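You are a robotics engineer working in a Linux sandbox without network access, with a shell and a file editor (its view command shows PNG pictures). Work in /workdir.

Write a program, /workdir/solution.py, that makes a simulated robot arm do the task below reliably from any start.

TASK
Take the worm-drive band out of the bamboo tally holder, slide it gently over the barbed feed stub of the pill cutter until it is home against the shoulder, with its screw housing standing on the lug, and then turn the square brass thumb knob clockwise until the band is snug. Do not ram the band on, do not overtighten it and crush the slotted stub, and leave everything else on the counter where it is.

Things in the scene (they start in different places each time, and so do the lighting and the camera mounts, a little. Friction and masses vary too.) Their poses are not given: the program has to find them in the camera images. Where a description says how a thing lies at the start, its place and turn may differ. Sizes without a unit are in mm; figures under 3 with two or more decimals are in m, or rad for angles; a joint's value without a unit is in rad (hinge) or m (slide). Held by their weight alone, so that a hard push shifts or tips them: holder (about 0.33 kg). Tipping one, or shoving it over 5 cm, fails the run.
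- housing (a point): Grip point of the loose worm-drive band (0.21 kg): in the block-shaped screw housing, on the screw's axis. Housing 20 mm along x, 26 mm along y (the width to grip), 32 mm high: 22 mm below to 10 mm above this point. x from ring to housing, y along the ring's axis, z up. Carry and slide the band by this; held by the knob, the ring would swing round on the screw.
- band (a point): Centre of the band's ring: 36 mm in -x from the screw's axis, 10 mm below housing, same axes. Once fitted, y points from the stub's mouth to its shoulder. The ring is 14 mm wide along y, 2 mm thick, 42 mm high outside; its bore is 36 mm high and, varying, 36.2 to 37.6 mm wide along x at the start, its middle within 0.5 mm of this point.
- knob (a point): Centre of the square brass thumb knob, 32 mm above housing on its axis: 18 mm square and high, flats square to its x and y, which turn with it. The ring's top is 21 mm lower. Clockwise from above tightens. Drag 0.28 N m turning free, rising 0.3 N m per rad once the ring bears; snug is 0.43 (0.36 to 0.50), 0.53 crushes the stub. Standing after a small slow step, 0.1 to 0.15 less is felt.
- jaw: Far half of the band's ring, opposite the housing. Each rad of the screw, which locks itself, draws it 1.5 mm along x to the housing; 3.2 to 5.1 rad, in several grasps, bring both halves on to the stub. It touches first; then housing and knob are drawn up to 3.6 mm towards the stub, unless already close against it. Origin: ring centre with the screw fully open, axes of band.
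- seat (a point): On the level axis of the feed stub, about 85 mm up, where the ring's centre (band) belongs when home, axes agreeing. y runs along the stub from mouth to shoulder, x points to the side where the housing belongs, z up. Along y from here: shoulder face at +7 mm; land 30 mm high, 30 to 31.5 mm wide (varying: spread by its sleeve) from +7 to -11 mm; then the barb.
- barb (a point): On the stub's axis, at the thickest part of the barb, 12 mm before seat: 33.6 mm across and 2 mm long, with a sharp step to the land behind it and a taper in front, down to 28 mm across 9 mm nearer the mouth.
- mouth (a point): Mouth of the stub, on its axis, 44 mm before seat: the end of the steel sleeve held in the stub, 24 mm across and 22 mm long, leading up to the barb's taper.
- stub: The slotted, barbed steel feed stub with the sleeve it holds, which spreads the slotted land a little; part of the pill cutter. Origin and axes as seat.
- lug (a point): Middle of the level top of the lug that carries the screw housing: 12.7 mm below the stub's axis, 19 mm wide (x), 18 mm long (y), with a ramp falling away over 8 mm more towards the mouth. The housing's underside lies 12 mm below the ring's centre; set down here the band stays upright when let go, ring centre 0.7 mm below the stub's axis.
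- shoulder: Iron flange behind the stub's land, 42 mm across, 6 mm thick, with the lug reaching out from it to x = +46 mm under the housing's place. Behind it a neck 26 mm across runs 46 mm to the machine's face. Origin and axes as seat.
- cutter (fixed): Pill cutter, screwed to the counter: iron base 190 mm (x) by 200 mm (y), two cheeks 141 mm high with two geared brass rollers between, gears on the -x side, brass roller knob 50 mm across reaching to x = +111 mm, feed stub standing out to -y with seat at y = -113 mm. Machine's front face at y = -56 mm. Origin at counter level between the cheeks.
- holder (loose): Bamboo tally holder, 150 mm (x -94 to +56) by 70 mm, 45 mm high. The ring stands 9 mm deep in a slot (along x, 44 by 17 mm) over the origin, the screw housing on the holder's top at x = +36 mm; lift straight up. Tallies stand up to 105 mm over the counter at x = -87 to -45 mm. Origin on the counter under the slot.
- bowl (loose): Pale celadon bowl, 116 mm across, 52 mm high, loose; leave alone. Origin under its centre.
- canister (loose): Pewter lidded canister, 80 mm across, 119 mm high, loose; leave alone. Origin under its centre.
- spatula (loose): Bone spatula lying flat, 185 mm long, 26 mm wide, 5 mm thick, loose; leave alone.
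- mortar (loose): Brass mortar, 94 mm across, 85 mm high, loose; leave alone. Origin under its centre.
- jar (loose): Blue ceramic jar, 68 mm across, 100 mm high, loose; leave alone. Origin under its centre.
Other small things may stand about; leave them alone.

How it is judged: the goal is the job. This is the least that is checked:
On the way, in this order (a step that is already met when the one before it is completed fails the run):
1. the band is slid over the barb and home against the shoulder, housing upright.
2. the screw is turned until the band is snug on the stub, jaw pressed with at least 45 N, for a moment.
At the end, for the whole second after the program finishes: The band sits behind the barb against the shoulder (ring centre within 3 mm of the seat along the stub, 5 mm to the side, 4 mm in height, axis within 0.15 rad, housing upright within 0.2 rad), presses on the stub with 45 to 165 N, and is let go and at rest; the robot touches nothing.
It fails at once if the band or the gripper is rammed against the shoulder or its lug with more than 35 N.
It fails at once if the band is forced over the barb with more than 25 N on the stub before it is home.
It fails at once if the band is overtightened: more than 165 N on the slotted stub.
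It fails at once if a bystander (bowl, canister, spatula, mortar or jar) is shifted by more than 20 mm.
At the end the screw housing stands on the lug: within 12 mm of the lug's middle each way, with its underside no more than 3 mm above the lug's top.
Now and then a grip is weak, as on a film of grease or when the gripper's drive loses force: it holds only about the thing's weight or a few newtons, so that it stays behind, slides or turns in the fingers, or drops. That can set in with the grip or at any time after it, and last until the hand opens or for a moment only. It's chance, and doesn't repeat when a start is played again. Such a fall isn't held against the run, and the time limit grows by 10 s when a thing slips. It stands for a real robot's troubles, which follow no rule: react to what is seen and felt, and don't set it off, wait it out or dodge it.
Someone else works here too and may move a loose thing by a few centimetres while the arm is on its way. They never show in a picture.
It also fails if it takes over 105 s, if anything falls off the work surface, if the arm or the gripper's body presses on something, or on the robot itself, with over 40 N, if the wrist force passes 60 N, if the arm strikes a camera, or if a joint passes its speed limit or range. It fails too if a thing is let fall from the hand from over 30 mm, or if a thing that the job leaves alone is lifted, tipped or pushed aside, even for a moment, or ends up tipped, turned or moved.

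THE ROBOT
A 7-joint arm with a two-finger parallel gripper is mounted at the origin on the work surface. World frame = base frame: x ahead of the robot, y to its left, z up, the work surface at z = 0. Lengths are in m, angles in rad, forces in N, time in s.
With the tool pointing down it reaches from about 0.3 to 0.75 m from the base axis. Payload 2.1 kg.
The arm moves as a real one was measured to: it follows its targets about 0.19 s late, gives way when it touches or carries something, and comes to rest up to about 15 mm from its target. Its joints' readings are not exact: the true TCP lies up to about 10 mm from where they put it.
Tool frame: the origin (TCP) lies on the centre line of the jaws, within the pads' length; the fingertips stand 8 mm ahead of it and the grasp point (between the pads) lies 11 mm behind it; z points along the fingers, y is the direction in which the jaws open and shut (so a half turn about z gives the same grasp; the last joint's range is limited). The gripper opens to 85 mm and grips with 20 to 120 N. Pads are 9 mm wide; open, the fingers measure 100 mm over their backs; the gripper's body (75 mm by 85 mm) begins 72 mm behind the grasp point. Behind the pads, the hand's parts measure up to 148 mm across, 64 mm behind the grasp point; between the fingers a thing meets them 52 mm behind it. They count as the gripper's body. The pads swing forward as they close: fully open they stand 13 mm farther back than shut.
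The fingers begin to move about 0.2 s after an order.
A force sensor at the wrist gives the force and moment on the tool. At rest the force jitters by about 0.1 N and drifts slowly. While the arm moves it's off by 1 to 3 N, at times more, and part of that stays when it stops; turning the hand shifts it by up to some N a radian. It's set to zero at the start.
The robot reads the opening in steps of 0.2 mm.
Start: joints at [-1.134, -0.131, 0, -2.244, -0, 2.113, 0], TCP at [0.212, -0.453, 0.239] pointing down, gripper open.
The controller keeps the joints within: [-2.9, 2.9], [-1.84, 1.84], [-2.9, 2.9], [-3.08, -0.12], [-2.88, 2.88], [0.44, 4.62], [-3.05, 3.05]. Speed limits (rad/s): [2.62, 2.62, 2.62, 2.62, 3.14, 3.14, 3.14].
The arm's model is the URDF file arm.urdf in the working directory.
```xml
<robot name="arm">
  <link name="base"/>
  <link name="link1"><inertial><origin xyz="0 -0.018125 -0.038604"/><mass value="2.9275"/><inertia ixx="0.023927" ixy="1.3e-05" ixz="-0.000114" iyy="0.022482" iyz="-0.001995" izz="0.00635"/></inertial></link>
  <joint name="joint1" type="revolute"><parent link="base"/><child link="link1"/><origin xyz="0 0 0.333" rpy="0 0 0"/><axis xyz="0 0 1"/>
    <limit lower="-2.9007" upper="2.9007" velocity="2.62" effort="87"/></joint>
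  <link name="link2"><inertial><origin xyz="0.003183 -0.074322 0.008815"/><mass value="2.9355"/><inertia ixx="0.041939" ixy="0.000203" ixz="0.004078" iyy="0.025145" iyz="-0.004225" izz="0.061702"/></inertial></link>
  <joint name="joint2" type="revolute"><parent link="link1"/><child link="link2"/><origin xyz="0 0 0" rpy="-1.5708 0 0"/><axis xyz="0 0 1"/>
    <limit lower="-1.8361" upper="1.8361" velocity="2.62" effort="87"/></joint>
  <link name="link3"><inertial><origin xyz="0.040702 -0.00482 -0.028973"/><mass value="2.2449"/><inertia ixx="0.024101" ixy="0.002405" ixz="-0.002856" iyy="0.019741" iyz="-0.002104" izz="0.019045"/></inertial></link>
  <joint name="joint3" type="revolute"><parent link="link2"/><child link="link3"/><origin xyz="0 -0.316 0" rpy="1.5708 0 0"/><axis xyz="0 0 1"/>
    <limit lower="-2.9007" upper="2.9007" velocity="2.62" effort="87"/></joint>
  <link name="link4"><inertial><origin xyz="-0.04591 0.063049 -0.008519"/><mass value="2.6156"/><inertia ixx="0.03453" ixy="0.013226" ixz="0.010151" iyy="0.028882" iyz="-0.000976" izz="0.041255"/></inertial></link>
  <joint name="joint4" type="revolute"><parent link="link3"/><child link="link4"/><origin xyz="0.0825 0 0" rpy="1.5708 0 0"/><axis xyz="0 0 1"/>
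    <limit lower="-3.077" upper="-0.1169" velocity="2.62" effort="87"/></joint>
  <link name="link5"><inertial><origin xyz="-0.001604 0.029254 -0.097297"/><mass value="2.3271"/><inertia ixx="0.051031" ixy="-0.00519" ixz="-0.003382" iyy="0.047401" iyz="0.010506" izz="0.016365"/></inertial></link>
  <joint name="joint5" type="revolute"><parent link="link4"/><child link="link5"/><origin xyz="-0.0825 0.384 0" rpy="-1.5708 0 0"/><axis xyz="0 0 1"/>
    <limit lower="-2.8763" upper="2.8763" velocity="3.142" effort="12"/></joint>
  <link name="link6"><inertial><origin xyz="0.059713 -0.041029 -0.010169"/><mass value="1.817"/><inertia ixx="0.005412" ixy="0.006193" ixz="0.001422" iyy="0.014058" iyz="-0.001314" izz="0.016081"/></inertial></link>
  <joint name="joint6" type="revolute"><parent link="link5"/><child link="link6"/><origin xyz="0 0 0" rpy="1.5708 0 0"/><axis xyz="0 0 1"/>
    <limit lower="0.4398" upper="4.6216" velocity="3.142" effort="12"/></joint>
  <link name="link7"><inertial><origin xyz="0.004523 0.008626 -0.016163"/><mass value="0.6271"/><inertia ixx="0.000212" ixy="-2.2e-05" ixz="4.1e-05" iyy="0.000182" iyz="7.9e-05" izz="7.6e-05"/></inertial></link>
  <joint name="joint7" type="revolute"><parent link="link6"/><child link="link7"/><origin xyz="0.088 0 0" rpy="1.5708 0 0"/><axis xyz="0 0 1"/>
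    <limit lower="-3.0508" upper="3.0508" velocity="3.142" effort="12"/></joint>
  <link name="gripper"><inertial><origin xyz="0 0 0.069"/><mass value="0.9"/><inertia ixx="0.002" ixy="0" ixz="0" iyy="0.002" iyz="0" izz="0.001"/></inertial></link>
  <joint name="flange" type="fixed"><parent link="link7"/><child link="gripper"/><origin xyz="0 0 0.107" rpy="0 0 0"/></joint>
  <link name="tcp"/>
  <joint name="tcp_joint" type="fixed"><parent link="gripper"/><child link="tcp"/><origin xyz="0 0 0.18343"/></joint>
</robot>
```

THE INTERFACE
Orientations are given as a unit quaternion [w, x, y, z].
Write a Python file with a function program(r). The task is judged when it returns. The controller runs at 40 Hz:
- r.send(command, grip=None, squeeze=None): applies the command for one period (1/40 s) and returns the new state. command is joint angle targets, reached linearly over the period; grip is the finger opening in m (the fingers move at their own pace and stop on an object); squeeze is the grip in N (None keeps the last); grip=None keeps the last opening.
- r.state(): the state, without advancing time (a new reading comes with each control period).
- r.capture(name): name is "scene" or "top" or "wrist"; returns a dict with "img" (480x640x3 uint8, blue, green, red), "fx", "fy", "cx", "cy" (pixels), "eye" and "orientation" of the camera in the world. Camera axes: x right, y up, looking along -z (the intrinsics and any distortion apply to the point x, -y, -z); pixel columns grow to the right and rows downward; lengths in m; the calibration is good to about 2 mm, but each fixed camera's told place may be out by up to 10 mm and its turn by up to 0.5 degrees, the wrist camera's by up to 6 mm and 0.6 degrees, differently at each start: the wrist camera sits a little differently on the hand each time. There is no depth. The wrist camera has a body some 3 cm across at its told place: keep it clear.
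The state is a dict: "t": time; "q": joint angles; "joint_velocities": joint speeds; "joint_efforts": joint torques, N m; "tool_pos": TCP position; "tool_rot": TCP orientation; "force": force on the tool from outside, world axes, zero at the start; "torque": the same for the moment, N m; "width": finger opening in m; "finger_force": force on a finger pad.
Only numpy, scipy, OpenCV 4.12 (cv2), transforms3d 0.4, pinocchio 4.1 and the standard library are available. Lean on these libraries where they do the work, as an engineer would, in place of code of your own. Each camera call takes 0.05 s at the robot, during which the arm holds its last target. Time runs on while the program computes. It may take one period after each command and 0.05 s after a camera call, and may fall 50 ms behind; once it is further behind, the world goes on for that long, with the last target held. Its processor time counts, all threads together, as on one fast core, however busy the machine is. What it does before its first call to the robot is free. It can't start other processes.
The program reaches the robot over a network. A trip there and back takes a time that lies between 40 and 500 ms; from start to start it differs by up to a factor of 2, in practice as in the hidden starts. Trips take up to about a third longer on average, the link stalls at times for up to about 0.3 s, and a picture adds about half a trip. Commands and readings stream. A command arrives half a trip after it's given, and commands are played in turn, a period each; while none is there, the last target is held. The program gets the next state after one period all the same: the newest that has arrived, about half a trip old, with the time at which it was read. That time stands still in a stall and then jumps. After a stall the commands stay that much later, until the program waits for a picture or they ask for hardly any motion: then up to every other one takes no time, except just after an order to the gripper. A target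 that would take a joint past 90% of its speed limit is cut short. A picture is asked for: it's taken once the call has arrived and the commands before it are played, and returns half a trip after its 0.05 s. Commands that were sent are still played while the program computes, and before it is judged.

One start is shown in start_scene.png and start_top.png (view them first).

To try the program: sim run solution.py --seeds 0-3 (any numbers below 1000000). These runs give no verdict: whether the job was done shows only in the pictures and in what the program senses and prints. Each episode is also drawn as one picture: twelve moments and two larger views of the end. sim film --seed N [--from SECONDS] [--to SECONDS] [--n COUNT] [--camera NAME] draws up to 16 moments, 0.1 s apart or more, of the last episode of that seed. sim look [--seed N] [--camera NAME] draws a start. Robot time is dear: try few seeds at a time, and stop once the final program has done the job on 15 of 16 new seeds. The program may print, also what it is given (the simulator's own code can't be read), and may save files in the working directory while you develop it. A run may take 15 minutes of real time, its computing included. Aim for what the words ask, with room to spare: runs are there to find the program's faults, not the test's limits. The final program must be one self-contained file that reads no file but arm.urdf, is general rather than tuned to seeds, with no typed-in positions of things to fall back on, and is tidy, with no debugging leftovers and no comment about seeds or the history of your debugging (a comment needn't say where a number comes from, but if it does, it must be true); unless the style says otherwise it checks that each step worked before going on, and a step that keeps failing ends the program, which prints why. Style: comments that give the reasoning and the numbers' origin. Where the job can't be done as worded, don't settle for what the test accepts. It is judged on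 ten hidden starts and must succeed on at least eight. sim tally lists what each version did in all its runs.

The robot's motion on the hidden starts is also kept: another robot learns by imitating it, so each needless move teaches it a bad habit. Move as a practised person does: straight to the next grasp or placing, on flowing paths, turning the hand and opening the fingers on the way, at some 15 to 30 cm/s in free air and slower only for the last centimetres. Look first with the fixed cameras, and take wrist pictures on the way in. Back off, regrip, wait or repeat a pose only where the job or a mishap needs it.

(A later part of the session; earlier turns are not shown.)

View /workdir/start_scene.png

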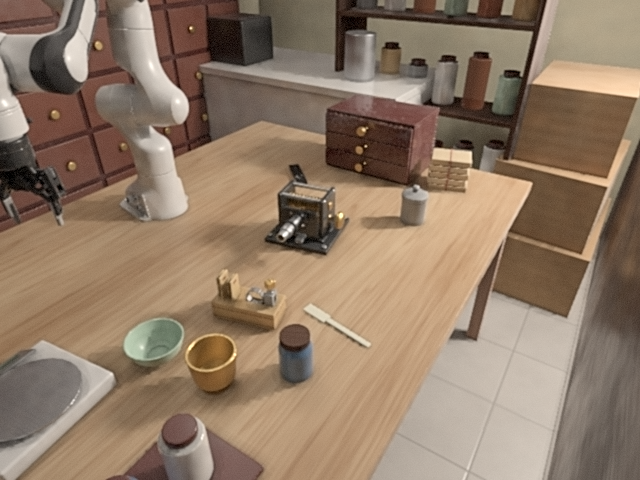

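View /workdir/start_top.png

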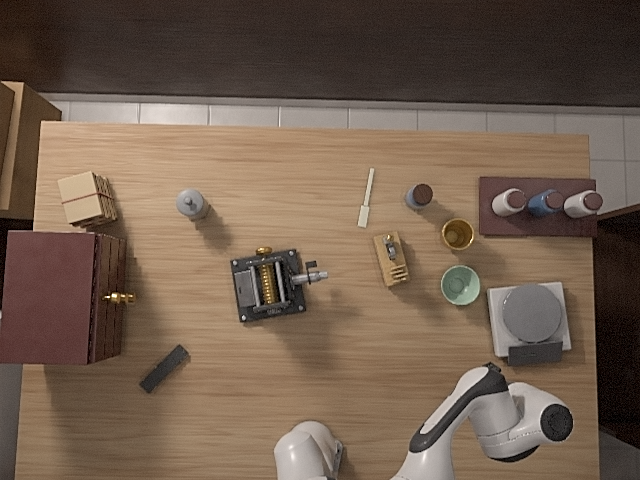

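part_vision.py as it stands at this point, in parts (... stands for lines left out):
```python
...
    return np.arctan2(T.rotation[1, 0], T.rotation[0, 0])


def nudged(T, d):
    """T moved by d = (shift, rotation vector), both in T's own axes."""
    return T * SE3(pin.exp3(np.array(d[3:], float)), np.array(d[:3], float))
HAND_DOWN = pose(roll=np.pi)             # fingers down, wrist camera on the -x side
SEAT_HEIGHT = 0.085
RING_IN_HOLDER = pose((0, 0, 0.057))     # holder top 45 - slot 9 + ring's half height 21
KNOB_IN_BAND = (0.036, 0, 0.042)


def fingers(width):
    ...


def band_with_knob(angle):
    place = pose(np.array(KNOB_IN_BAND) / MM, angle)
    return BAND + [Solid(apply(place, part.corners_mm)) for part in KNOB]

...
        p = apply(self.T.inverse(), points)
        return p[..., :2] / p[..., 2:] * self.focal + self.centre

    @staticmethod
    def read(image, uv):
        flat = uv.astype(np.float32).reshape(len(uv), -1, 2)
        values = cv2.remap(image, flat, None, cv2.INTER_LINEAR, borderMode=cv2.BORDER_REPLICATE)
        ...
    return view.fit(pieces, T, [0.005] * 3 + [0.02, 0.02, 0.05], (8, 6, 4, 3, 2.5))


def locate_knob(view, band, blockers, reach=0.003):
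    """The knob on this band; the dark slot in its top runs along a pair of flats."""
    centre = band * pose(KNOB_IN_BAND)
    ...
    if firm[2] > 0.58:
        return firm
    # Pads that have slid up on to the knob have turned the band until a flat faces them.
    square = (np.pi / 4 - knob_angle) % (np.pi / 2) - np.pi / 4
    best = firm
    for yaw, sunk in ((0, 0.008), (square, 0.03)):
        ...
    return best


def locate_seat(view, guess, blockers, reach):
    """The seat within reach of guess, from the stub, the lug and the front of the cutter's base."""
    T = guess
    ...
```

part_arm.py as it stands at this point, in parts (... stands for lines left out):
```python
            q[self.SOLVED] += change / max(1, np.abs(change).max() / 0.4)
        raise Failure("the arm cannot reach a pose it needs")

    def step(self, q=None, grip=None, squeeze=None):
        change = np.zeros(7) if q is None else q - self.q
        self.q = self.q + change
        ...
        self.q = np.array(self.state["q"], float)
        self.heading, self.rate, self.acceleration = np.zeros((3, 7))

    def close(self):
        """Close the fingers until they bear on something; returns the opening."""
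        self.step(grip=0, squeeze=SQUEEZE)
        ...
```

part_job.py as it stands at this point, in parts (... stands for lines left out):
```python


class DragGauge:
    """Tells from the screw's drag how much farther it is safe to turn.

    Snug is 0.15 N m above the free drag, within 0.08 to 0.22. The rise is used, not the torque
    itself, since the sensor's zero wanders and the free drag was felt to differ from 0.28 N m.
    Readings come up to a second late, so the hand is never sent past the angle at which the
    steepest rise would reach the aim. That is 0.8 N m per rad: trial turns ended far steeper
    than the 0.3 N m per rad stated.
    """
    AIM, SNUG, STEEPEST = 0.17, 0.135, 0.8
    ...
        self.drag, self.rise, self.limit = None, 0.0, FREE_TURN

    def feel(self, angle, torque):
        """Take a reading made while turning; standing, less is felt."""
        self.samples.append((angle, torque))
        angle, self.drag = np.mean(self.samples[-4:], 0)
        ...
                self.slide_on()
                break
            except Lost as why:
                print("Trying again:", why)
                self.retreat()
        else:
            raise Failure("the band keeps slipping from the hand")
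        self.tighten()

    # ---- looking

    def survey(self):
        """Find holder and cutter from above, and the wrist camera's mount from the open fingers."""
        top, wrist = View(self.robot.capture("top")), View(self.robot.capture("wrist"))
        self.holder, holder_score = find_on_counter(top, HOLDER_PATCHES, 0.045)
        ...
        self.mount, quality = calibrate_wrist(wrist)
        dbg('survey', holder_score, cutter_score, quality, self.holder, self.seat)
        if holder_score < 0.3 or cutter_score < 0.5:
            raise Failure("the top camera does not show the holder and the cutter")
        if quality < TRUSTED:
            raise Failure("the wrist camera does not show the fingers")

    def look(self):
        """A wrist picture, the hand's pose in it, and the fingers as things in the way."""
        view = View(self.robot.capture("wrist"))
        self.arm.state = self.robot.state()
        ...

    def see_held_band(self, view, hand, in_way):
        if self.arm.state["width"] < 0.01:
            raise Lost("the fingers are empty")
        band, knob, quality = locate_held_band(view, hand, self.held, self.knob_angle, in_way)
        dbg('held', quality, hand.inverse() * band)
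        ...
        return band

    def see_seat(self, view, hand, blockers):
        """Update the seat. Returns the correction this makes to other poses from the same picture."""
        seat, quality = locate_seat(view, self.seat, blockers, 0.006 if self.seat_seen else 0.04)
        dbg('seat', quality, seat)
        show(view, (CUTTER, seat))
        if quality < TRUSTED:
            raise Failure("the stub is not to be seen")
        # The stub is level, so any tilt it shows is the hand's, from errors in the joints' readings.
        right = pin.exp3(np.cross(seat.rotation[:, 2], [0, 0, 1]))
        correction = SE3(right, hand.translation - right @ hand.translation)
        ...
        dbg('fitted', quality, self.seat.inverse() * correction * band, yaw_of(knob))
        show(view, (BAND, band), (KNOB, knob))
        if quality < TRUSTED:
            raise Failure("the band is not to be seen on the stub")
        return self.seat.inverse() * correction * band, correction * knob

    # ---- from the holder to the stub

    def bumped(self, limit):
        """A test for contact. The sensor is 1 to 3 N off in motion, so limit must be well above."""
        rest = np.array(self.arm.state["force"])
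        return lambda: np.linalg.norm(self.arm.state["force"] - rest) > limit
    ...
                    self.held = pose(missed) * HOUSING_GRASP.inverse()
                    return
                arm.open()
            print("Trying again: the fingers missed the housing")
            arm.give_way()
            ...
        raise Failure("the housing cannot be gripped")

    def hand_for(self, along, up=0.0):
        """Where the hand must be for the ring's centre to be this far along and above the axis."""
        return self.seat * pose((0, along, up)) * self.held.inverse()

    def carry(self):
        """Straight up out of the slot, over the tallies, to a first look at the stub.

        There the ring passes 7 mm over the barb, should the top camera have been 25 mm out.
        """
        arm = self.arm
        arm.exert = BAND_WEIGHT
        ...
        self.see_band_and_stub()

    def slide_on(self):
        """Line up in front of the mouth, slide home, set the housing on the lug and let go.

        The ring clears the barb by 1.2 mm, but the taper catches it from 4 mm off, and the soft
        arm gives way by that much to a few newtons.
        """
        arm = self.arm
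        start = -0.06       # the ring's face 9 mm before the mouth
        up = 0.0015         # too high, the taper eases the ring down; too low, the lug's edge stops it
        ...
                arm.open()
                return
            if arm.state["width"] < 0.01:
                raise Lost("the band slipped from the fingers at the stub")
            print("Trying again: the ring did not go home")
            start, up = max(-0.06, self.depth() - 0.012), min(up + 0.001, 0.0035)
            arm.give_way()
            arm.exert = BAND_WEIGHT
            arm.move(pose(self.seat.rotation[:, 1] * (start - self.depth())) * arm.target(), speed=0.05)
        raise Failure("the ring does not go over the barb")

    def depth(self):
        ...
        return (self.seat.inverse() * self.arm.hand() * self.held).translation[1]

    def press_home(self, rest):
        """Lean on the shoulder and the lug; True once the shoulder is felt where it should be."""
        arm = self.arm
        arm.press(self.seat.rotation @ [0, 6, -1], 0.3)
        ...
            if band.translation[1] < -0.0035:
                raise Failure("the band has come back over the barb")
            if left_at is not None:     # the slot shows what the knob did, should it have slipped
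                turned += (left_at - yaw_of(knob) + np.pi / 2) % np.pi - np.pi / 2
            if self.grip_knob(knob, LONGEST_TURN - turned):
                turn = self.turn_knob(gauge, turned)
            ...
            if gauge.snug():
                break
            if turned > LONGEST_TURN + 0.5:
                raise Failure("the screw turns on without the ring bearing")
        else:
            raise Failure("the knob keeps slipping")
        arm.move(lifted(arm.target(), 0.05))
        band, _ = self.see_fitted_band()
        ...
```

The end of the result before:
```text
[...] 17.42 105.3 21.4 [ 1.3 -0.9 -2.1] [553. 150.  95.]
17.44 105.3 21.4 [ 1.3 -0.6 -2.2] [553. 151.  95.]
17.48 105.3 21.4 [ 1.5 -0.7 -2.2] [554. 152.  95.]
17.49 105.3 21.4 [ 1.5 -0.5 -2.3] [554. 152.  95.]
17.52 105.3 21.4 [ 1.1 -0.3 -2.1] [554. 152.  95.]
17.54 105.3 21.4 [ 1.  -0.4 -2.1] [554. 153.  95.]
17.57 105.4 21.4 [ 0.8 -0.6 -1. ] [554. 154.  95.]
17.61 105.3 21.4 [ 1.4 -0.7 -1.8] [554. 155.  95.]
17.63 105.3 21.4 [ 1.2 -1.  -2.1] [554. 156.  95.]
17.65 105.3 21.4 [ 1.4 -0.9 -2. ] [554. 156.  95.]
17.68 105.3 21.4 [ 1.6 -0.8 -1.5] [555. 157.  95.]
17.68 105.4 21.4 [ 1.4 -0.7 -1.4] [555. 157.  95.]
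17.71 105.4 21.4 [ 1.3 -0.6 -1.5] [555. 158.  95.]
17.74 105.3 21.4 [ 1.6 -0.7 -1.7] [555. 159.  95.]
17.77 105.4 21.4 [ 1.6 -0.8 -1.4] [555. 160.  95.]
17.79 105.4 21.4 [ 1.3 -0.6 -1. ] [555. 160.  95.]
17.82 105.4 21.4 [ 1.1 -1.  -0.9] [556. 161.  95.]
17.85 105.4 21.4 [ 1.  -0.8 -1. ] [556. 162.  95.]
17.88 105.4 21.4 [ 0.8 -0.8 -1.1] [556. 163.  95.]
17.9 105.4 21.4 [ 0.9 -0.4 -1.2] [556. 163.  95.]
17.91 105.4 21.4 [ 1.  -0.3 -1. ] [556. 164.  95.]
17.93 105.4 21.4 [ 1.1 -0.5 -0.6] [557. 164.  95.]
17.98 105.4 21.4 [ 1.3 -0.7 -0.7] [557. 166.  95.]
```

```bash
cd /workdir; python3 - <<'E'
s=open('part_vision.py').read()
a=s.index("def locate_knob"); b=s.index("def locate_seat(")
s=s[:a]+'''def locate_knob(view, band, blockers):
    """The knob on this band; the dark slot in its top runs along a pair of flats."""
    turns = [band * pose(KNOB_IN_BAND, angle) for angle in np.arange(0, np.pi, 0.1)]
    T, _ = view.search([(T, view.outline(KNOB, T, blockers)) for T in turns], lattice(0.0004, 0.003, 0.003))
    return view.fit(view.outline(KNOB, T, blockers), T, [0.001, 0.001, 0.0005, 0.005, 0.005, 0.1], (3, 2.5, 2))[0]


def locate_band(view, guess, blockers, spread, reach=0.003):
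    """The band within reach of guess. Returns its pose, the knob's angle in it, and the quality."""
    T, _ = view.search([(guess, view.outline(BAND, guess, blockers))], lattice(0.0005, reach, reach))
    angle = yaw_of(T.inverse() * locate_knob(view, T, blockers))
    solids = band_with_knob(angle)
    for reaches in ((5, 4, 3), (3, 2.5)):
        T, quality = view.fit(view.outline(solids, T, blockers), T, spread, reaches)
    return T, angle, quality


def locate_held_band(view, hand, held, knob_angle, in_way):
    """The band in the hand: about as it was gripped, unless a slipped pose fits the picture better."""
    spread = [0.0015, 0.0007, 0.003, 0.01, 0.03, 0.02]      # the pads fix all but x, z and the pitch
    # Along the line of sight the fit only pulls in from some 3 mm, so it starts from two depths.
    sight = hand.act(held.translation) - view.T.translation
    best = max((locate_band(view, pose(sight / np.linalg.norm(sight) * sunk) * hand * held, [in_way], spread)
                for sunk in (0, 0.003)), key=lambda found: found[2])
    if best[2] > 0.56:
        return best
    # Pads that have slid up on to the knob have turned the band until a flat faces them.
    square = (np.pi / 4 - knob_angle) % (np.pi / 2) - np.pi / 4
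    solids = band_with_knob(knob_angle)
    for yaw, sunk in ((0, 0.003), (square, 0.025)):
        pivot = hand * pose((0, 0, sunk)) * HAND_DOWN
        poses = [pivot * pose(pitch=pitch) * pose(yaw=yaw) * pose(-HOUSING_IN_BAND)
                 for pitch in np.arange(-0.9, 0.91, 0.1)]
        T, _ = view.search([(T, view.outline(solids, T, [in_way])) for T in poses],
                           lattice(0.001, 0.022, 0, 0.016) @ hand.rotation.T)
        found = locate_band(view, T, [in_way], spread)
        if found[2] > best[2] + 0.05:
            best = found
    return best


def resting(place, yaw, pitch, roll):
    """The band lying on a level surface with its middle over place, which is on that surface."""
    T = pose(yaw=yaw, pitch=pitch, roll=roll)
    lowest = min(apply(T, part.corners_mm)[:, 2].min() for part in BAND) * MM
    return pose(place + [0, 0, -lowest] - apply(T, MIDDLE_IN_BAND) * [1, 1, 0]) * T


def locate_fallen_band(view, near, knob_angle, holder, blockers):
    """The band wherever it has come to rest: try each way it can lie on the grey blobs nearest to near."""
    light, a, b = np.moveaxis(view.lab, -1, 0)
    saturation = np.hypot(a, b) / (light + 16)
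    grey = (saturation < 0.5 * np.median(saturation)).astype(np.uint8)
    for solids, T in blockers:
        for solid in solids:
            corners = view.project(apply(T, solid.corners_mm * MM)).astype(np.int32)
            cv2.fillConvexPoly(grey, cv2.convexHull(corners), 0)
    grey = cv2.morphologyEx(cv2.morphologyEx(grey, cv2.MORPH_OPEN, np.ones((3, 3))), cv2.MORPH_CLOSE, np.ones((15, 15)))
    _, _, stats, centres = cv2.connectedComponentsWithStats(grey)
    blobs = centres[1:][stats[1:, cv2.CC_STAT_AREA] > 350]      # a quarter of the band, seen from 35 cm
    solids, best = band_with_knob(knob_angle), (None, knob_angle, 0.0)
    for blob in sorted(blobs, key=lambda uv: np.linalg.norm(uv - view.project(near)))[:3]:
        x, y, _ = holder.actInv(view.on_plane(blob, 0.065))
        floor = 0.045 if -0.094 < x < 0.056 and abs(y) < 0.035 else 0.0
        place = view.on_plane(blob, floor + 0.022) - [0, 0, 0.022]
        for pitch, roll in ((STANDING, 0), (np.pi / 2, 0), (0, np.pi / 2), (0, -np.pi / 2)):
            poses = [resting(place, yaw, pitch, roll) for yaw in np.arange(-np.pi, np.pi, 0.15)]
            T, _ = view.search([(T, view.outline(solids, T)) for T in poses], lattice(0.0012, 0.018, 0.018))
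            best = max(best, locate_band(view, T, blockers, LYING_SPREAD), key=lambda found: found[2])
        if best[2] > 0.55:
            break
    return best


'''+s[b:]
s=s.replace('''    @staticmethod
    def read''','''    def on_plane(self, uv, height):
        """The point at this height that the pixel looks at."""
        ray = self.T.rotation @ np.r_[(uv - self.centre) / self.focal, 1]
        return self.T.translation + ray * (height - self.T.translation[2]) / ray[2]

    @staticmethod
    def read''')
s=s.replace('''KNOB_IN_BAND = (0.036, 0, 0.042)
''','''HOUSING_IN_BAND = np.array([0.036, 0, 0.010])
KNOB_IN_BAND = np.array([0.036, 0, 0.042])
MIDDLE_IN_BAND = np.array([0.018, 0, 0.003])     # of the grey parts
STANDING = np.arctan2(9, 46)             # pitch on a flat surface: the housing ends 9 mm above the ring
LYING_SPREAD = [0.0015] * 3 + [0.04] * 3
''').replace("np.array(KNOB_IN_BAND) / MM","KNOB_IN_BAND / MM")
open('part_vision.py','w').write(s)

s=open('part_arm.py').read()
a=s.index("    def close(")
s=s[:a]+'''    def firm(self):
        return self.state["finger_force"] > 0.4 * SQUEEZE

    def close(self):
        """Close the fingers; returns the opening, or 0 if they do not get a firm hold."""
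        self.step(grip=0, squeeze=SQUEEZE)
        # They start after 0.2 s and a trip over the link, and need under half a second.
        self.wait(1.6, lambda: self.state["finger_force"] > 0.9 * SQUEEZE or self.state["width"] < 0.005)
        return self.state["width"] if self.firm() else 0.0

    def open(self, opening=OPENING):
        """Take the force off, so that the hand does not spring away, and open until the pads are free."""
        if self.exert.any():
            self.press(np.zeros(3), 0.2)
        free = min(self.state["width"] + 0.01, opening - 0.003)
        self.step(grip=opening)
        if not self.wait(2.5, lambda: self.state["width"] > free):
            raise Failure("the fingers do not open")
'''
s=s.replace('''    def step(self''','''    def wrist_for(self, goal):
        """The last joint's angle at goal, if the hand turns there the short way."""
        return self.solve(goal, self.q)[6]

    def step(self''')
open('part_arm.py','w').write(s)
E
cat > part_job.py <<'E'


# ---------------------------------------------------------------- the job

# Fingertips (8 mm ahead of the TCP) 23 mm down the housing's 32: a long bearing for the pads,
# 9 mm clear of whatever the housing stands on.
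HOUSING_GRASP = pose(HOUSING_IN_BAND - [0, 0, 0.005]) * HAND_DOWN
# Fingertips 3 mm below the knob, 9 mm above the ring and the housing.
KNOB_GRASP = pose((0, 0, -0.004)) * HAND_DOWN
# At full squeeze the opening reads 4 mm less than the thing gripped (26 and 18 mm).
HOUSING_WIDTH, KNOB_WIDTH = (0.020, 0.0245), (0.0115, 0.0165)
BAND_WEIGHT = np.array([0, 0, 0.21 * 9.81])
WRIST_RANGE = 2.9                       # of the last joint's 3.05 rad; its target runs a little ahead
FREE_TURN, LONGEST_TURN = 3.2, 5.6      # the ring bears after 3.2 to 5.1 rad, and is snug 0.5 later
# Least share of an outline that must lie on edges. Right fits gave 0.5 to 0.7 for the band, and
# down to 0.38 for the holder and the cutter, which have many faint edges.
BAND_SEEN, SEEN = 0.42, 0.28
TRIES = 4


class Lost(Exception):
    """The band is no longer in the hand."""


class DragGauge:
    """Tells from the screw's drag how much farther it is safe to turn.

    Snug is 0.15 N m above the free drag, within 0.08 to 0.22. The rise is used, not the torque
    itself, because side forces shift the sensor's reading by up to 0.1 N m. Readings come up to a
    second late, so the hand is never sent past the angle at which the steepest rise would reach
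    CEILING. Trial turns ended at up to 0.8 N m per rad, much steeper than the stated 0.3.
    """
    SNUG, CEILING, STEEPEST = 0.135, 0.17, 0.8

    def __init__(self):
        self.samples = []       # (angle, torque)
        self.rise, self.limit = 0.0, FREE_TURN

    def feel(self, angle, torque):
        """Take a reading made while turning; standing, less is felt."""
        self.samples.append((angle, torque))
        angle, torque = np.mean(self.samples[-4:], 0)
        # The whole rise takes at most 0.5 rad, so what was felt before that is free drag.
        free = [t for a, t in self.samples if angle - 0.9 < a < angle - 0.5]
        if len(free) > 3 and angle > FREE_TURN - 0.3:
            self.rise = max(torque - np.median(free), self.rise if self.bearing() else 0.0)
        self.allow(angle)

    def allow(self, angle):
        self.limit = max(FREE_TURN, angle + (self.CEILING - self.rise) / self.STEEPEST)

    def bearing(self):
        return self.rise > 0.06     # clear of the sensor's wander; from here the rise only grows

    def snug(self):
        return self.rise >= self.SNUG


class Job:
    def __init__(self, robot):
        self.robot = robot
        self.arm = Arm(robot)
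        self.told_mount = self.mount = None     # wrist camera in the hand: as told, and true
        self.holder = self.seat = None          # poses, kept up to date from the pictures
        self.seat_seen = False                  # by the wrist camera, not just from the top
        self.fallen = None                      # the band's pose, while it lies outside the holder
        self.picked_at = None                   # the hand's pose where it took the band
        self.held = None                        # the band's pose in the hand
        self.knob_angle = 0.0                   # in the band

    def run(self):
        self.survey()
        self.arm.step(grip=OPENING)
        # From 12 cm up the wrist camera takes in the holder even if it has been moved.
        self.arm.move(lifted(self.holder * RING_IN_HOLDER * HOUSING_GRASP, 0.12), speed=0.4)
        for _ in range(TRIES):
            try:
                self.pick()
                self.carry()
                self.slide_on()
                break
            except Lost as why:
                print("Trying again:", why)
                self.find_again()
        else:
            raise Failure("the band keeps slipping from the hand")
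        self.tighten()

    # ---- looking

    def survey(self):
        """Find holder and cutter from above, and the wrist camera's mount from the open fingers."""
        top, wrist = View(self.robot.capture("top")), View(self.robot.capture("wrist"))
        self.holder, holder_score = find_on_counter(top, HOLDER_PATCHES, 0.045)
        cutter, cutter_score = find_on_counter(top, CUTTER_PATCHES, 0.05)
        self.seat = cutter * pose((0, -0.113, SEAT_HEIGHT))
        wrist.T = self.told_mount = self.arm.hand().inverse() * wrist.T
        self.mount, quality = calibrate_wrist(wrist)
        dbg('survey', holder_score, cutter_score, quality, self.holder, self.seat)
        if holder_score < 0.3 or cutter_score < 0.5:
            raise Failure("the top camera does not show the holder and the cutter")
        if quality < SEEN:
            raise Failure("the wrist camera does not show the fingers")

    def look(self):
        """A wrist picture, the hand's pose in it, and the fingers as things in the way."""
        view = View(self.robot.capture("wrist"))
        self.arm.state = self.robot.state()
        hand = self.arm.levelled(view.T * self.told_mount.inverse())
        view.T = hand * self.mount
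        dbg('  look err', (hand.translation - self.arm.target().translation) * 1e3)
        return view, hand, (fingers(self.arm.state["width"]), hand)

    def see_band_in_holder(self, view, in_way):
        """The band's pose, set upright, or None if it does not stand in the slot."""
        holder, holder_quality = locate_holder(view, self.holder, in_way)
        band, angle, quality = locate_band(view, holder * RING_IN_HOLDER, [(HOLDER, holder), in_way],
                                           [0.0015, 0.0012, 0.0005, 0.025, 0.015, 0.015])
        dbg('holder', holder_quality, holder, 'band', quality, holder.inverse() * band)
        show(view, (HOLDER, holder), (BAND, band), (KNOB, band * pose(KNOB_IN_BAND, angle)))
        if holder_quality < SEEN or quality < BAND_SEEN:
            return None
        self.holder, self.knob_angle = pose(holder.translation, yaw_of(holder)), angle
        return pose(apply(band, HOUSING_IN_BAND), yaw_of(band)) * pose(-HOUSING_IN_BAND)

    def see_loose_band(self):
        """The band's pose, in the holder or where it was last seen lying."""
        view, _, in_way = self.look()
        if self.fallen is None:
            band = self.see_band_in_holder(view, in_way)
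        else:
            band, _, quality = locate_band(view, self.fallen, [in_way], LYING_SPREAD, 0.007)
            dbg('lying', quality, band)
            show(view, (BAND, band))
            band = self.fallen = band if quality > BAND_SEEN else None
        if band is None:
            raise Lost("the band is not where it was")
        return band

    def see_held_band(self, view, hand, in_way):
        if self.arm.state["width"] < 0.01:
            raise Lost("the fingers are empty")
        band, angle, quality = locate_held_band(view, hand, self.held, self.knob_angle, in_way)
        dbg('held', quality, hand.inverse() * band)
        show(view, (BAND, band), (KNOB, band * pose(KNOB_IN_BAND, angle)))
        if quality < BAND_SEEN:
            self.put_back("the band has shifted in the hand beyond recognition")
        self.held = hand.inverse() * band
        return band

    def see_seat(self, view, hand, blockers):
        """Update the seat. Returns the correction this makes to other poses from the same picture."""
        seat, quality = locate_seat(view, self.seat, blockers, 0.006 if self.seat_seen else 0.04)
        dbg('seat', quality, seat)
        show(view, (CUTTER, seat))
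        if quality < SEEN:
            raise Failure("the stub is not to be seen")
        # The stub is level, so any tilt it shows is the hand's, from errors in the joints' readings.
        right = pin.exp3(np.cross(seat.rotation[:, 2], [0, 0, 1]))
        correction = SE3(right, hand.translation - right @ hand.translation)
        self.arm.tilt = right @ self.arm.tilt
        self.seat, self.seat_seen = correction * seat, True
        return correction

    def see_band_and_stub(self):
        """The held band's pose in the seat's frame, from one picture, so the arm's errors drop out."""
        view, hand, in_way = self.look()
        band = self.see_held_band(view, hand, in_way)
        correction = self.see_seat(view, hand, [in_way, (BAND, band)])
        dbg('rel', self.seat.inverse() * correction * band)
        return self.seat.inverse() * correction * band

    def see_fitted_band(self):
        """The band standing free on the stub: its distance from home, and the knob's pose."""
        view, hand, in_way = self.look()
        guess = self.seat * pose((-0.002, -0.002, -0.0005))
        correction = self.see_seat(view, hand, [in_way, (BAND, guess)])
        view.T, in_way = correction * view.T, (in_way[0], correction * hand)
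        band, angle, quality = locate_band(view, self.seat * pose((-0.002, -0.002, -0.0007)),
                                           [in_way, (CUTTER, self.seat)], [0.002, 0.002, 0.0005, 0.02, 0.02, 0.05], 0.006)
        knob = band * pose(KNOB_IN_BAND, angle)
        dbg('fitted', quality, self.seat.inverse() * band, yaw_of(knob))
        show(view, (BAND, band), (KNOB, knob))
        if quality < BAND_SEEN - 0.07:      # the jaw, drawn in, no longer matches the model
            raise Failure("the band is not to be seen on the stub")
        return -self.seat.actInv(band.translation)[1], knob

    # ---- from the holder to the stub

    def bumped(self, limit):
        """A test for contact. The sensor is 1 to 3 N off in motion, so limit must be well above."""
        rest = np.array(self.arm.state["force"])
        return lambda: np.linalg.norm(self.arm.state["force"] - rest) > limit

    def slid_off(self):
        """A test for the pads leaving the housing, which lets them close further."""
        gripped = self.arm.state["width"]
        return lambda: self.arm.state["width"] < min(gripped, HOUSING_WIDTH[0] + 0.002) - 0.003

    def take(self, grasp_in_band, widths, opening=OPENING):
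        """Look, line up, go in along the fingers and grip. Looks again whenever it had to move far."""
        arm = self.arm
        for _ in range(2 * TRIES):
            grasp = self.see_loose_band() * grasp_in_band
            before = grasp * pose((0, 0, -0.066))       # fingertips 1 cm short of the knob
            if np.linalg.norm(arm.hand().translation - before.translation) > 0.012:
                arm.move(before)
                continue
            if arm.move(before, grasp * pose((0, 0, -0.04)), grasp, speed=0.11, stop=self.bumped(8)):
                width = arm.close()
                dbg('gripped', width, arm.hand().translation * 1e3 - grasp.translation * 1e3, arm.state['finger_force'])
                if widths[0] < width < widths[1]:
                    # The pads centre and square the band; what the arm missed by in x and z stays.
                    self.held = pose(arm.hand().actInv(grasp.translation) * [1, 0, 1]) * grasp_in_band.inverse()
                    self.picked_at = arm.target()
                    arm.exert = BAND_WEIGHT
                    return
                arm.open(opening)
            print("Trying again: no firm hold on the band")
            arm.give_way()
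            arm.move(before, speed=0.15)
        raise Failure("the band cannot be gripped")

    def pick(self):
        self.take(HOUSING_GRASP, HOUSING_WIDTH)

    def hand_for(self, along, up=0.0):
        """Where the hand must be for the ring's centre to be this far along and above the axis."""
        return self.seat * pose((0, along, up)) * self.held.inverse()

    def carry(self):
        """Straight up out of the slot, over the tallies, to a first look at the stub.

        There the ring hangs 7 mm higher than the barb, in case the top camera was 25 mm out.
        """
        arm = self.arm
        rise = [lifted(self.picked_at, 0.08), lifted(self.picked_at, 0.125)]
        if self.fallen is not None:     # from the counter there is farther to go up
            rise = [lifted(T, 0.05) for T in rise]
        for _ in range(TRIES):
            slid_off = self.slid_off()
            if arm.move(*rise, self.hand_for(-0.075, 0.045), speed=0.33, stop=lambda: slid_off() or not arm.firm()):
                self.see_band_and_stub()
                return
            self.check_grip()
            self.see_held_band(*self.look())
            rise = [lifted(arm.target(), max(0.0, 0.14 - (arm.target() * self.held).translation[2]))] * 2
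        self.put_back("the band keeps sliding in the fingers")

    def check_grip(self):
        if self.arm.state["width"] < 0.01:
            raise Lost("the band slipped from the fingers")
        if not self.arm.firm():
            self.put_back("the grip has gone weak")

    def put_back(self, why):
        """Set the band down where it was taken from, for a fresh grip."""
        arm = self.arm
        aside = np.linalg.norm((arm.target().translation - self.picked_at.translation)[:2])
        over = [lifted(self.picked_at, h) for h in (0.125, 0.08)] if aside > 0.01 else []
        if arm.target().translation[2] < 0.12 and aside > 0.05:
            over.insert(0, lifted(arm.target(), 0.06))
        if not arm.move(*over, self.picked_at, stop=self.bumped(8)):
            arm.give_way()
        raise Lost(why)

    def slide_on(self):
        """Line up in front of the mouth, slide home, set the housing on the lug and let go.

        The ring clears the barb by only 1.2 mm, but the taper catches it from 4 mm off, and the
        soft arm gives way by that much to a few newtons. Too low, the lug's edge stops the housing.
        So the aim is 1.3 mm high, plus the 1.4 mm by which trials put the ring lower than it looked.
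        """
        arm = self.arm
        start, up = -0.06, 0.0027       # the ring's face 9 mm before the mouth
        arm.move(self.hand_for(start - 0.006, 0.012), self.hand_for(start, up), speed=0.15)
        for _ in range(2 * TRIES):
            if self.depth() < -0.055:   # once on the sleeve the ring cannot fall, however weak the grip
                self.check_grip()
            band = self.see_band_and_stub()
            x, _, z = band.translation
            if np.hypot(x, z - up) > 0.004 or np.linalg.norm(pin.log3(band.rotation)) > 0.08:
                arm.move(self.hand_for(start, up), speed=0.1)
                continue
            rest, bumped, slid_off = np.array(arm.state["force"]), self.bumped(9), self.slid_off()
            path = [self.hand_for(share * start, up) for share in (0.95, 0.85, 0.3, 0.1)] + [self.hand_for(0, 0.001)]
            # At 3 cm/s a jam adds some 12 N a second, so it is felt and stopped well short of 25 N.
            if arm.move(*path, speed=0.03, even=True, stop=lambda: bumped() or slid_off()) and self.press_home(rest):
                arm.give_way()
                arm.open()
                return
            if arm.state["width"] < 0.01:
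                if self.depth() > -0.01:    # it has dropped on to the lug, where it was going
                    arm.give_way()
                    arm.open()
                    return
                raise Lost("the band slipped from the fingers at the stub")
            print("Trying again: the ring did not go home")
            # Stopped 22 mm short, it is the housing at the lug's edge: go higher. Elsewhere, lower.
            up += 0.001 if -0.025 < self.depth() < -0.02 else -0.001
            start = max(-0.06, self.depth() - 0.012)
            arm.give_way()
            arm.exert = BAND_WEIGHT
            arm.move(pose(self.seat.rotation[:, 1] * (start - self.depth())) * arm.target(), speed=0.05)
        raise Failure("the ring does not go over the barb")

    def depth(self):
        """Where along the stub the held ring is; 0 is home."""
        return (self.seat.inverse() * self.arm.hand() * self.held).translation[1]

    def press_home(self, rest):
        """Lean on the shoulder and the lug; True once the shoulder is felt where it should be."""
        arm = self.arm
        arm.press(self.seat.rotation @ [0, 6, -2], 0.3)
        ok = arm.wait(1.2, lambda: (rest - arm.state["force"]) @ self.seat.rotation[:, 1] > 2.5
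                      and self.depth() > -0.0025)
        dbg('home', ok, arm.state['force'] - rest, self.seat.inverse() * arm.hand() * self.held)
        return ok

    # ---- after a drop

    def find_again(self):
        """Find the band, and leave it standing so that its housing can be gripped from above."""
        arm = self.arm
        for _ in range(TRIES):
            self.search_for_band()
            if self.fallen is None:
                return
            upright = self.fallen.rotation[2, 2] > 0.9
            before = self.fallen * HOUSING_GRASP * pose((0, 0, -0.066))
            if upright and abs(arm.wrist_for(before)) < WRIST_RANGE:
                arm.move(lifted(before, 0.05), before)
                return
            try:
                self.turn_over()
            except Lost as why:
                print("Trying again:", why)
        raise Failure("the band cannot be stood up")

    def search_for_band(self):
        """Let go, rise and look: in the holder first, then round about, then from farther out."""
        arm = self.arm
        arm.open()
        near = arm.target().translation * [1, 1, 0]
        level = pose(yaw=yaw_of(self.holder))
        for outward in (0.02, 0.12):
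            lookout = pose(near + [0, 0, 0.19]) * level * pose((outward, 0, 0)) * HAND_DOWN
            spin = arm.q[6] - arm.wrist_for(lookout)
            arm.move(*[arm.target() * pose((0, 0, -0.07))] * 2, lookout, spin=unwound(arm, lookout))
            view, _, in_way = self.look()
            if self.see_band_in_holder(view, in_way) is not None:
                self.fallen = None
                return
            self.fallen, _, quality = locate_fallen_band(view, near, self.knob_angle, self.holder,
                                                         [in_way, (CUTTER + CUTTER_BODY, self.seat)])
            dbg('fallen', quality, self.fallen)
            if self.fallen is not None: show(view, (BAND, self.fallen))
            if quality > BAND_SEEN:
                return
        raise Failure("the band is nowhere to be seen")

    def turn_over(self):
        """Stand a toppled band up, or turn a standing one round, by half a turn of the wrist.

        Half a turn about the line midway between the band's present up and its proper up swaps
        the two. The hand takes the band along that line, and needs no more room to set it down.
        """
        arm, R = self.arm, self.fallen.rotation
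        if abs(R[2, 1]) > 0.7:      # on its side: across its length, jaw to housing, 66 mm
            line = np.array([0, np.sign(R[2, 1]), 1]) / np.sqrt(2)
            jaws, centre, widths, opening = [1, 0, 0], np.array([0.0125, 0, 0]), (0.057, 0.067), 0.085
        else:                       # on its back or standing: across the housing
            lean = (np.arctan2(-R[2, 0], R[2, 2]) + STANDING) / 2
            line = np.array([-np.sin(lean), 0, np.cos(lean)])
            jaws, centre, widths, opening = [0, 1, 0], HOUSING_IN_BAND + 0.002 * line, HOUSING_WIDTH, OPENING
        grasps = [SE3(np.column_stack([np.cross(side, -line), side, -line]), centre)
                  for side in (np.array(jaws, float), -np.array(jaws, float))]
        # Of the two ways round, the one with the camera uppermost, if the wrist reaches that far.
        grasps.sort(key=lambda grasp: (self.fallen * grasp).rotation[2, 0])
        grasp = next(g for g in grasps if abs(arm.wrist_for(self.fallen * g)) < WRIST_RANGE)
        arm.step(grip=opening)
        before = self.fallen * grasp * pose((0, 0, -0.066))
        arm.move(lifted(before, 0.08), before)
        self.take(grasp, widths, opening)
        band = self.picked_at * self.held
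        floor = min(apply(band, part.corners_mm * MM)[:, 2].min() for part in BAND)
        # Half a radian of the half turn is made about the vertical, to stay within the wrist's range.
        way = -np.sign(arm.q[6])
        turned = self.picked_at * pose(yaw=way * np.pi) * self.held
        place = np.r_[apply(band, MIDDLE_IN_BAND)[:2], floor]
        goal = resting(place, yaw_of(turned) + way * 0.5, STANDING, 0) * self.held.inverse()
        arm.move(lifted(self.picked_at, 0.06), speed=0.2)
        arm.move(lifted(goal, 0.06), spin=way * (np.pi - 0.5), even=True)
        if not arm.move(goal, speed=0.1, stop=self.bumped(6)):
            arm.give_way()
        arm.open(opening)
        arm.move(arm.target() * pose((0, 0, -0.06)))

    # ---- the screw

    def tighten(self):
        """Turn the knob until snug, in as few grasps as the wrist's range allows."""
        arm, gauge = self.arm, DragGauge()
        turned, left_at = 0.0, None
        arm.move(lifted(arm.target(), 0.033))       # the open fingers rise to the knob
        for _ in range(TRIES + 2):
            gap, knob = self.see_fitted_band()
            if left_at is not None:     # the slot shows what the knob did, should it have slipped
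                turned += (left_at - yaw_of(knob) + np.pi / 2) % np.pi - np.pi / 2
            turn, slipped = 0.0, True
            if self.grip_knob(knob, LONGEST_TURN - turned):
                if gap > 0.002:         # it came off the shoulder as it was let go
                    arm.move(pose(self.seat.rotation[:, 1] * gap) * arm.target(), speed=0.02)
                turn, slipped = self.turn_knob(gauge, turned)
            turned, left_at = turned + turn, yaw_of(knob) - turn
            arm.open()
            dbg('turned', turned, gauge.rise, gauge.samples[-1][1] if gauge.samples else 0, arm.q[6])
            if gauge.snug():
                break
            if turned > LONGEST_TURN + 0.6:
                raise Failure("the screw turns on without the ring bearing")
            if slipped:     # the hand may have slid off the knob's axis: come down on it afresh
                print("Trying again: no firm hold on the knob")
                arm.give_way()
                arm.move(lifted(arm.target(), 0.03))
        else:
            raise Failure("the knob keeps slipping")
        arm.move(lifted(arm.target(), 0.05))
        gap, _ = self.see_fitted_band()
        if gap > 0.003:
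            raise Failure(f"the band is snug, but {gap / MM:.1f} mm off the shoulder")
        print(f"Done: snug after {turned:.1f} rad, {gauge.rise:.2f} N m above the free drag, "
              f"{max(gap, 0) / MM:.1f} mm from the shoulder")

    def grip_knob(self, knob, to_go):
        """Wind the wrist back to a pair of flats, far enough for to_go rad if it can, and grip."""
        arm, start = self.arm, self.arm.target()
        aligned = arm.q[6] + yaw_of(start) - yaw_of(knob)       # clockwise is up for the last joint
        needed = WRIST_RANGE - max(to_go, 0.7)
        lowest = max(-WRIST_RANGE, min(arm.q[6] + np.pi / 4, needed) - np.pi / 2)
        spin = lowest + (aligned - lowest) % (np.pi / 2) - arm.q[6]
        grasp = pose(knob.translation, yaw_of(start) - spin) * KNOB_GRASP
        height = start.translation[2] - grasp.translation[2]
        if height > 0.015:
            arm.move(lifted(grasp, height), spin=spin, even=True, speed=0.1)
            spin = 0.0
        arm.move(grasp, spin=spin, even=True, speed=0.1)
        width = arm.close()
        dbg('knob', width, arm.hand().translation * 1e3 - knob.translation * 1e3, arm.state['finger_force'], arm.q[6])
        return KNOB_WIDTH[0] < width < KNOB_WIDTH[1]

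    def turn_knob(self, gauge, turned):
        """Turn until snug, out of range or slipping. Returns the hand's turn and whether it slipped."""
        arm = self.arm
        gripped, start = arm.state["width"], arm.q[6]
        # The drag levers the housing back about the ring's far edge, 50 mm off, with 6 to 9 N. Leaning
        # with 11 N keeps the ring flat on the shoulder although the joints' friction eats 2 N of it.
        arm.press(self.seat.rotation @ [0, 11, -2], 0.25)
        gauge.allow(turned)
        speed, idle, read_at = 0.0, 0.0, None
        while not gauge.snug() and idle < 1.5 and arm.state["q"][6] < WRIST_RANGE - 0.04:
            state = arm.state
            if state["t"] != read_at:       # the same reading comes again while the link stalls
                read_at, made = state["t"], state["q"][6] - start
                torque = -quat2mat(state["tool_rot"])[:, 2] @ state["torque"]
                turning = state["joint_velocities"][6] > 0.03 and made > 0.03
                # A knob that turns in the fingers prises them open; one that has left them gives no drag.
                if abs(state["width"] - gripped) > 0.0015 or (turning and made > 0.15 and torque < 0.08):
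                    return arm.q[6] - start, True
                if turning:
                    gauge.feel(turned + made, torque)
            angle = turned + arm.q[6] - start
            room = min(gauge.limit - angle, WRIST_RANGE - arm.q[6])
            # Brisk while the ring cannot bear yet, easing down to a pace the late readings can follow.
            pace = np.clip(0.45 + 1.8 * (FREE_TURN - 0.25 - angle), 0.45, 1.5)
            speed = max(0.0, min(speed + 4 * DT, pace, 6.5 * room))
            idle = idle + DT if speed < 0.02 else 0.0
            arm.step(arm.q + np.eye(7)[6] * speed * DT)
        return arm.q[6] - start, False


def program(r):
    try:
        Job(r).run()
    except Failure as why:
        print("Stopped:", why)
E
python3 - <<'E'
s=open('/workdir/part_job.py').read()
s=s.replace('''            spin = arm.q[6] - arm.wrist_for(lookout)
            arm.move(*[arm.target() * pose((0, 0, -0.07))] * 2, lookout, spin=unwound(arm, lookout))
''','''            arm.move(*[arm.target() * pose((0, 0, -0.07))] * 2, lookout, spin=arm.unwinding(lookout))
''')
s=s.replace('''if arm.move(*rise, self.hand_for(-0.075, 0.045), speed=0.33, stop=lambda: slid_off() or not arm.firm()):''','''goal = self.hand_for(-0.075, 0.045)
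            if arm.move(*rise, goal, speed=0.33, spin=arm.unwinding(goal), stop=lambda: slid_off() or not arm.firm()):''')
open('/workdir/part_job.py','w').write(s)
s=open('/workdir/part_arm.py').read()
s=s.replace('''        """The last joint's angle at goal, if the hand turns there the short way."""
        return self.solve(goal, self.q)[6]
''','''        """The last joint's angle at goal, between -pi and pi."""
        ahead = np.arctan2(goal.translation[1], goal.translation[0])
        upright = np.r_[self.q[:4], 0, self.q[5], wrapped(ahead - yaw_of(goal))]
        return wrapped(self.solve(goal, upright)[6])

    def unwinding(self, goal):
        """The spin for a move to goal that keeps the last joint inside its range."""
        return self.wrist_for(goal) - self.q[6]
''')
open('/workdir/part_arm.py','w').write(s)
s=open('/workdir/part_vision.py').read()
s=s.replace('''def nudged(''','''def wrapped(angle, period=2 * np.pi):
    return (angle + period / 2) % period - period / 2


def nudged(''').replace("square = (np.pi / 4 - knob_angle) % (np.pi / 2) - np.pi / 4","square = wrapped(-knob_angle, np.pi / 2)")
open('/workdir/part_vision.py','w').write(s)
s=open('/workdir/part_job.py').read()
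s=s.replace("(left_at - yaw_of(knob) + np.pi / 2) % np.pi - np.pi / 2","wrapped(left_at - yaw_of(knob), np.pi)")
open('/workdir/part_job.py','w').write(s)
E
```

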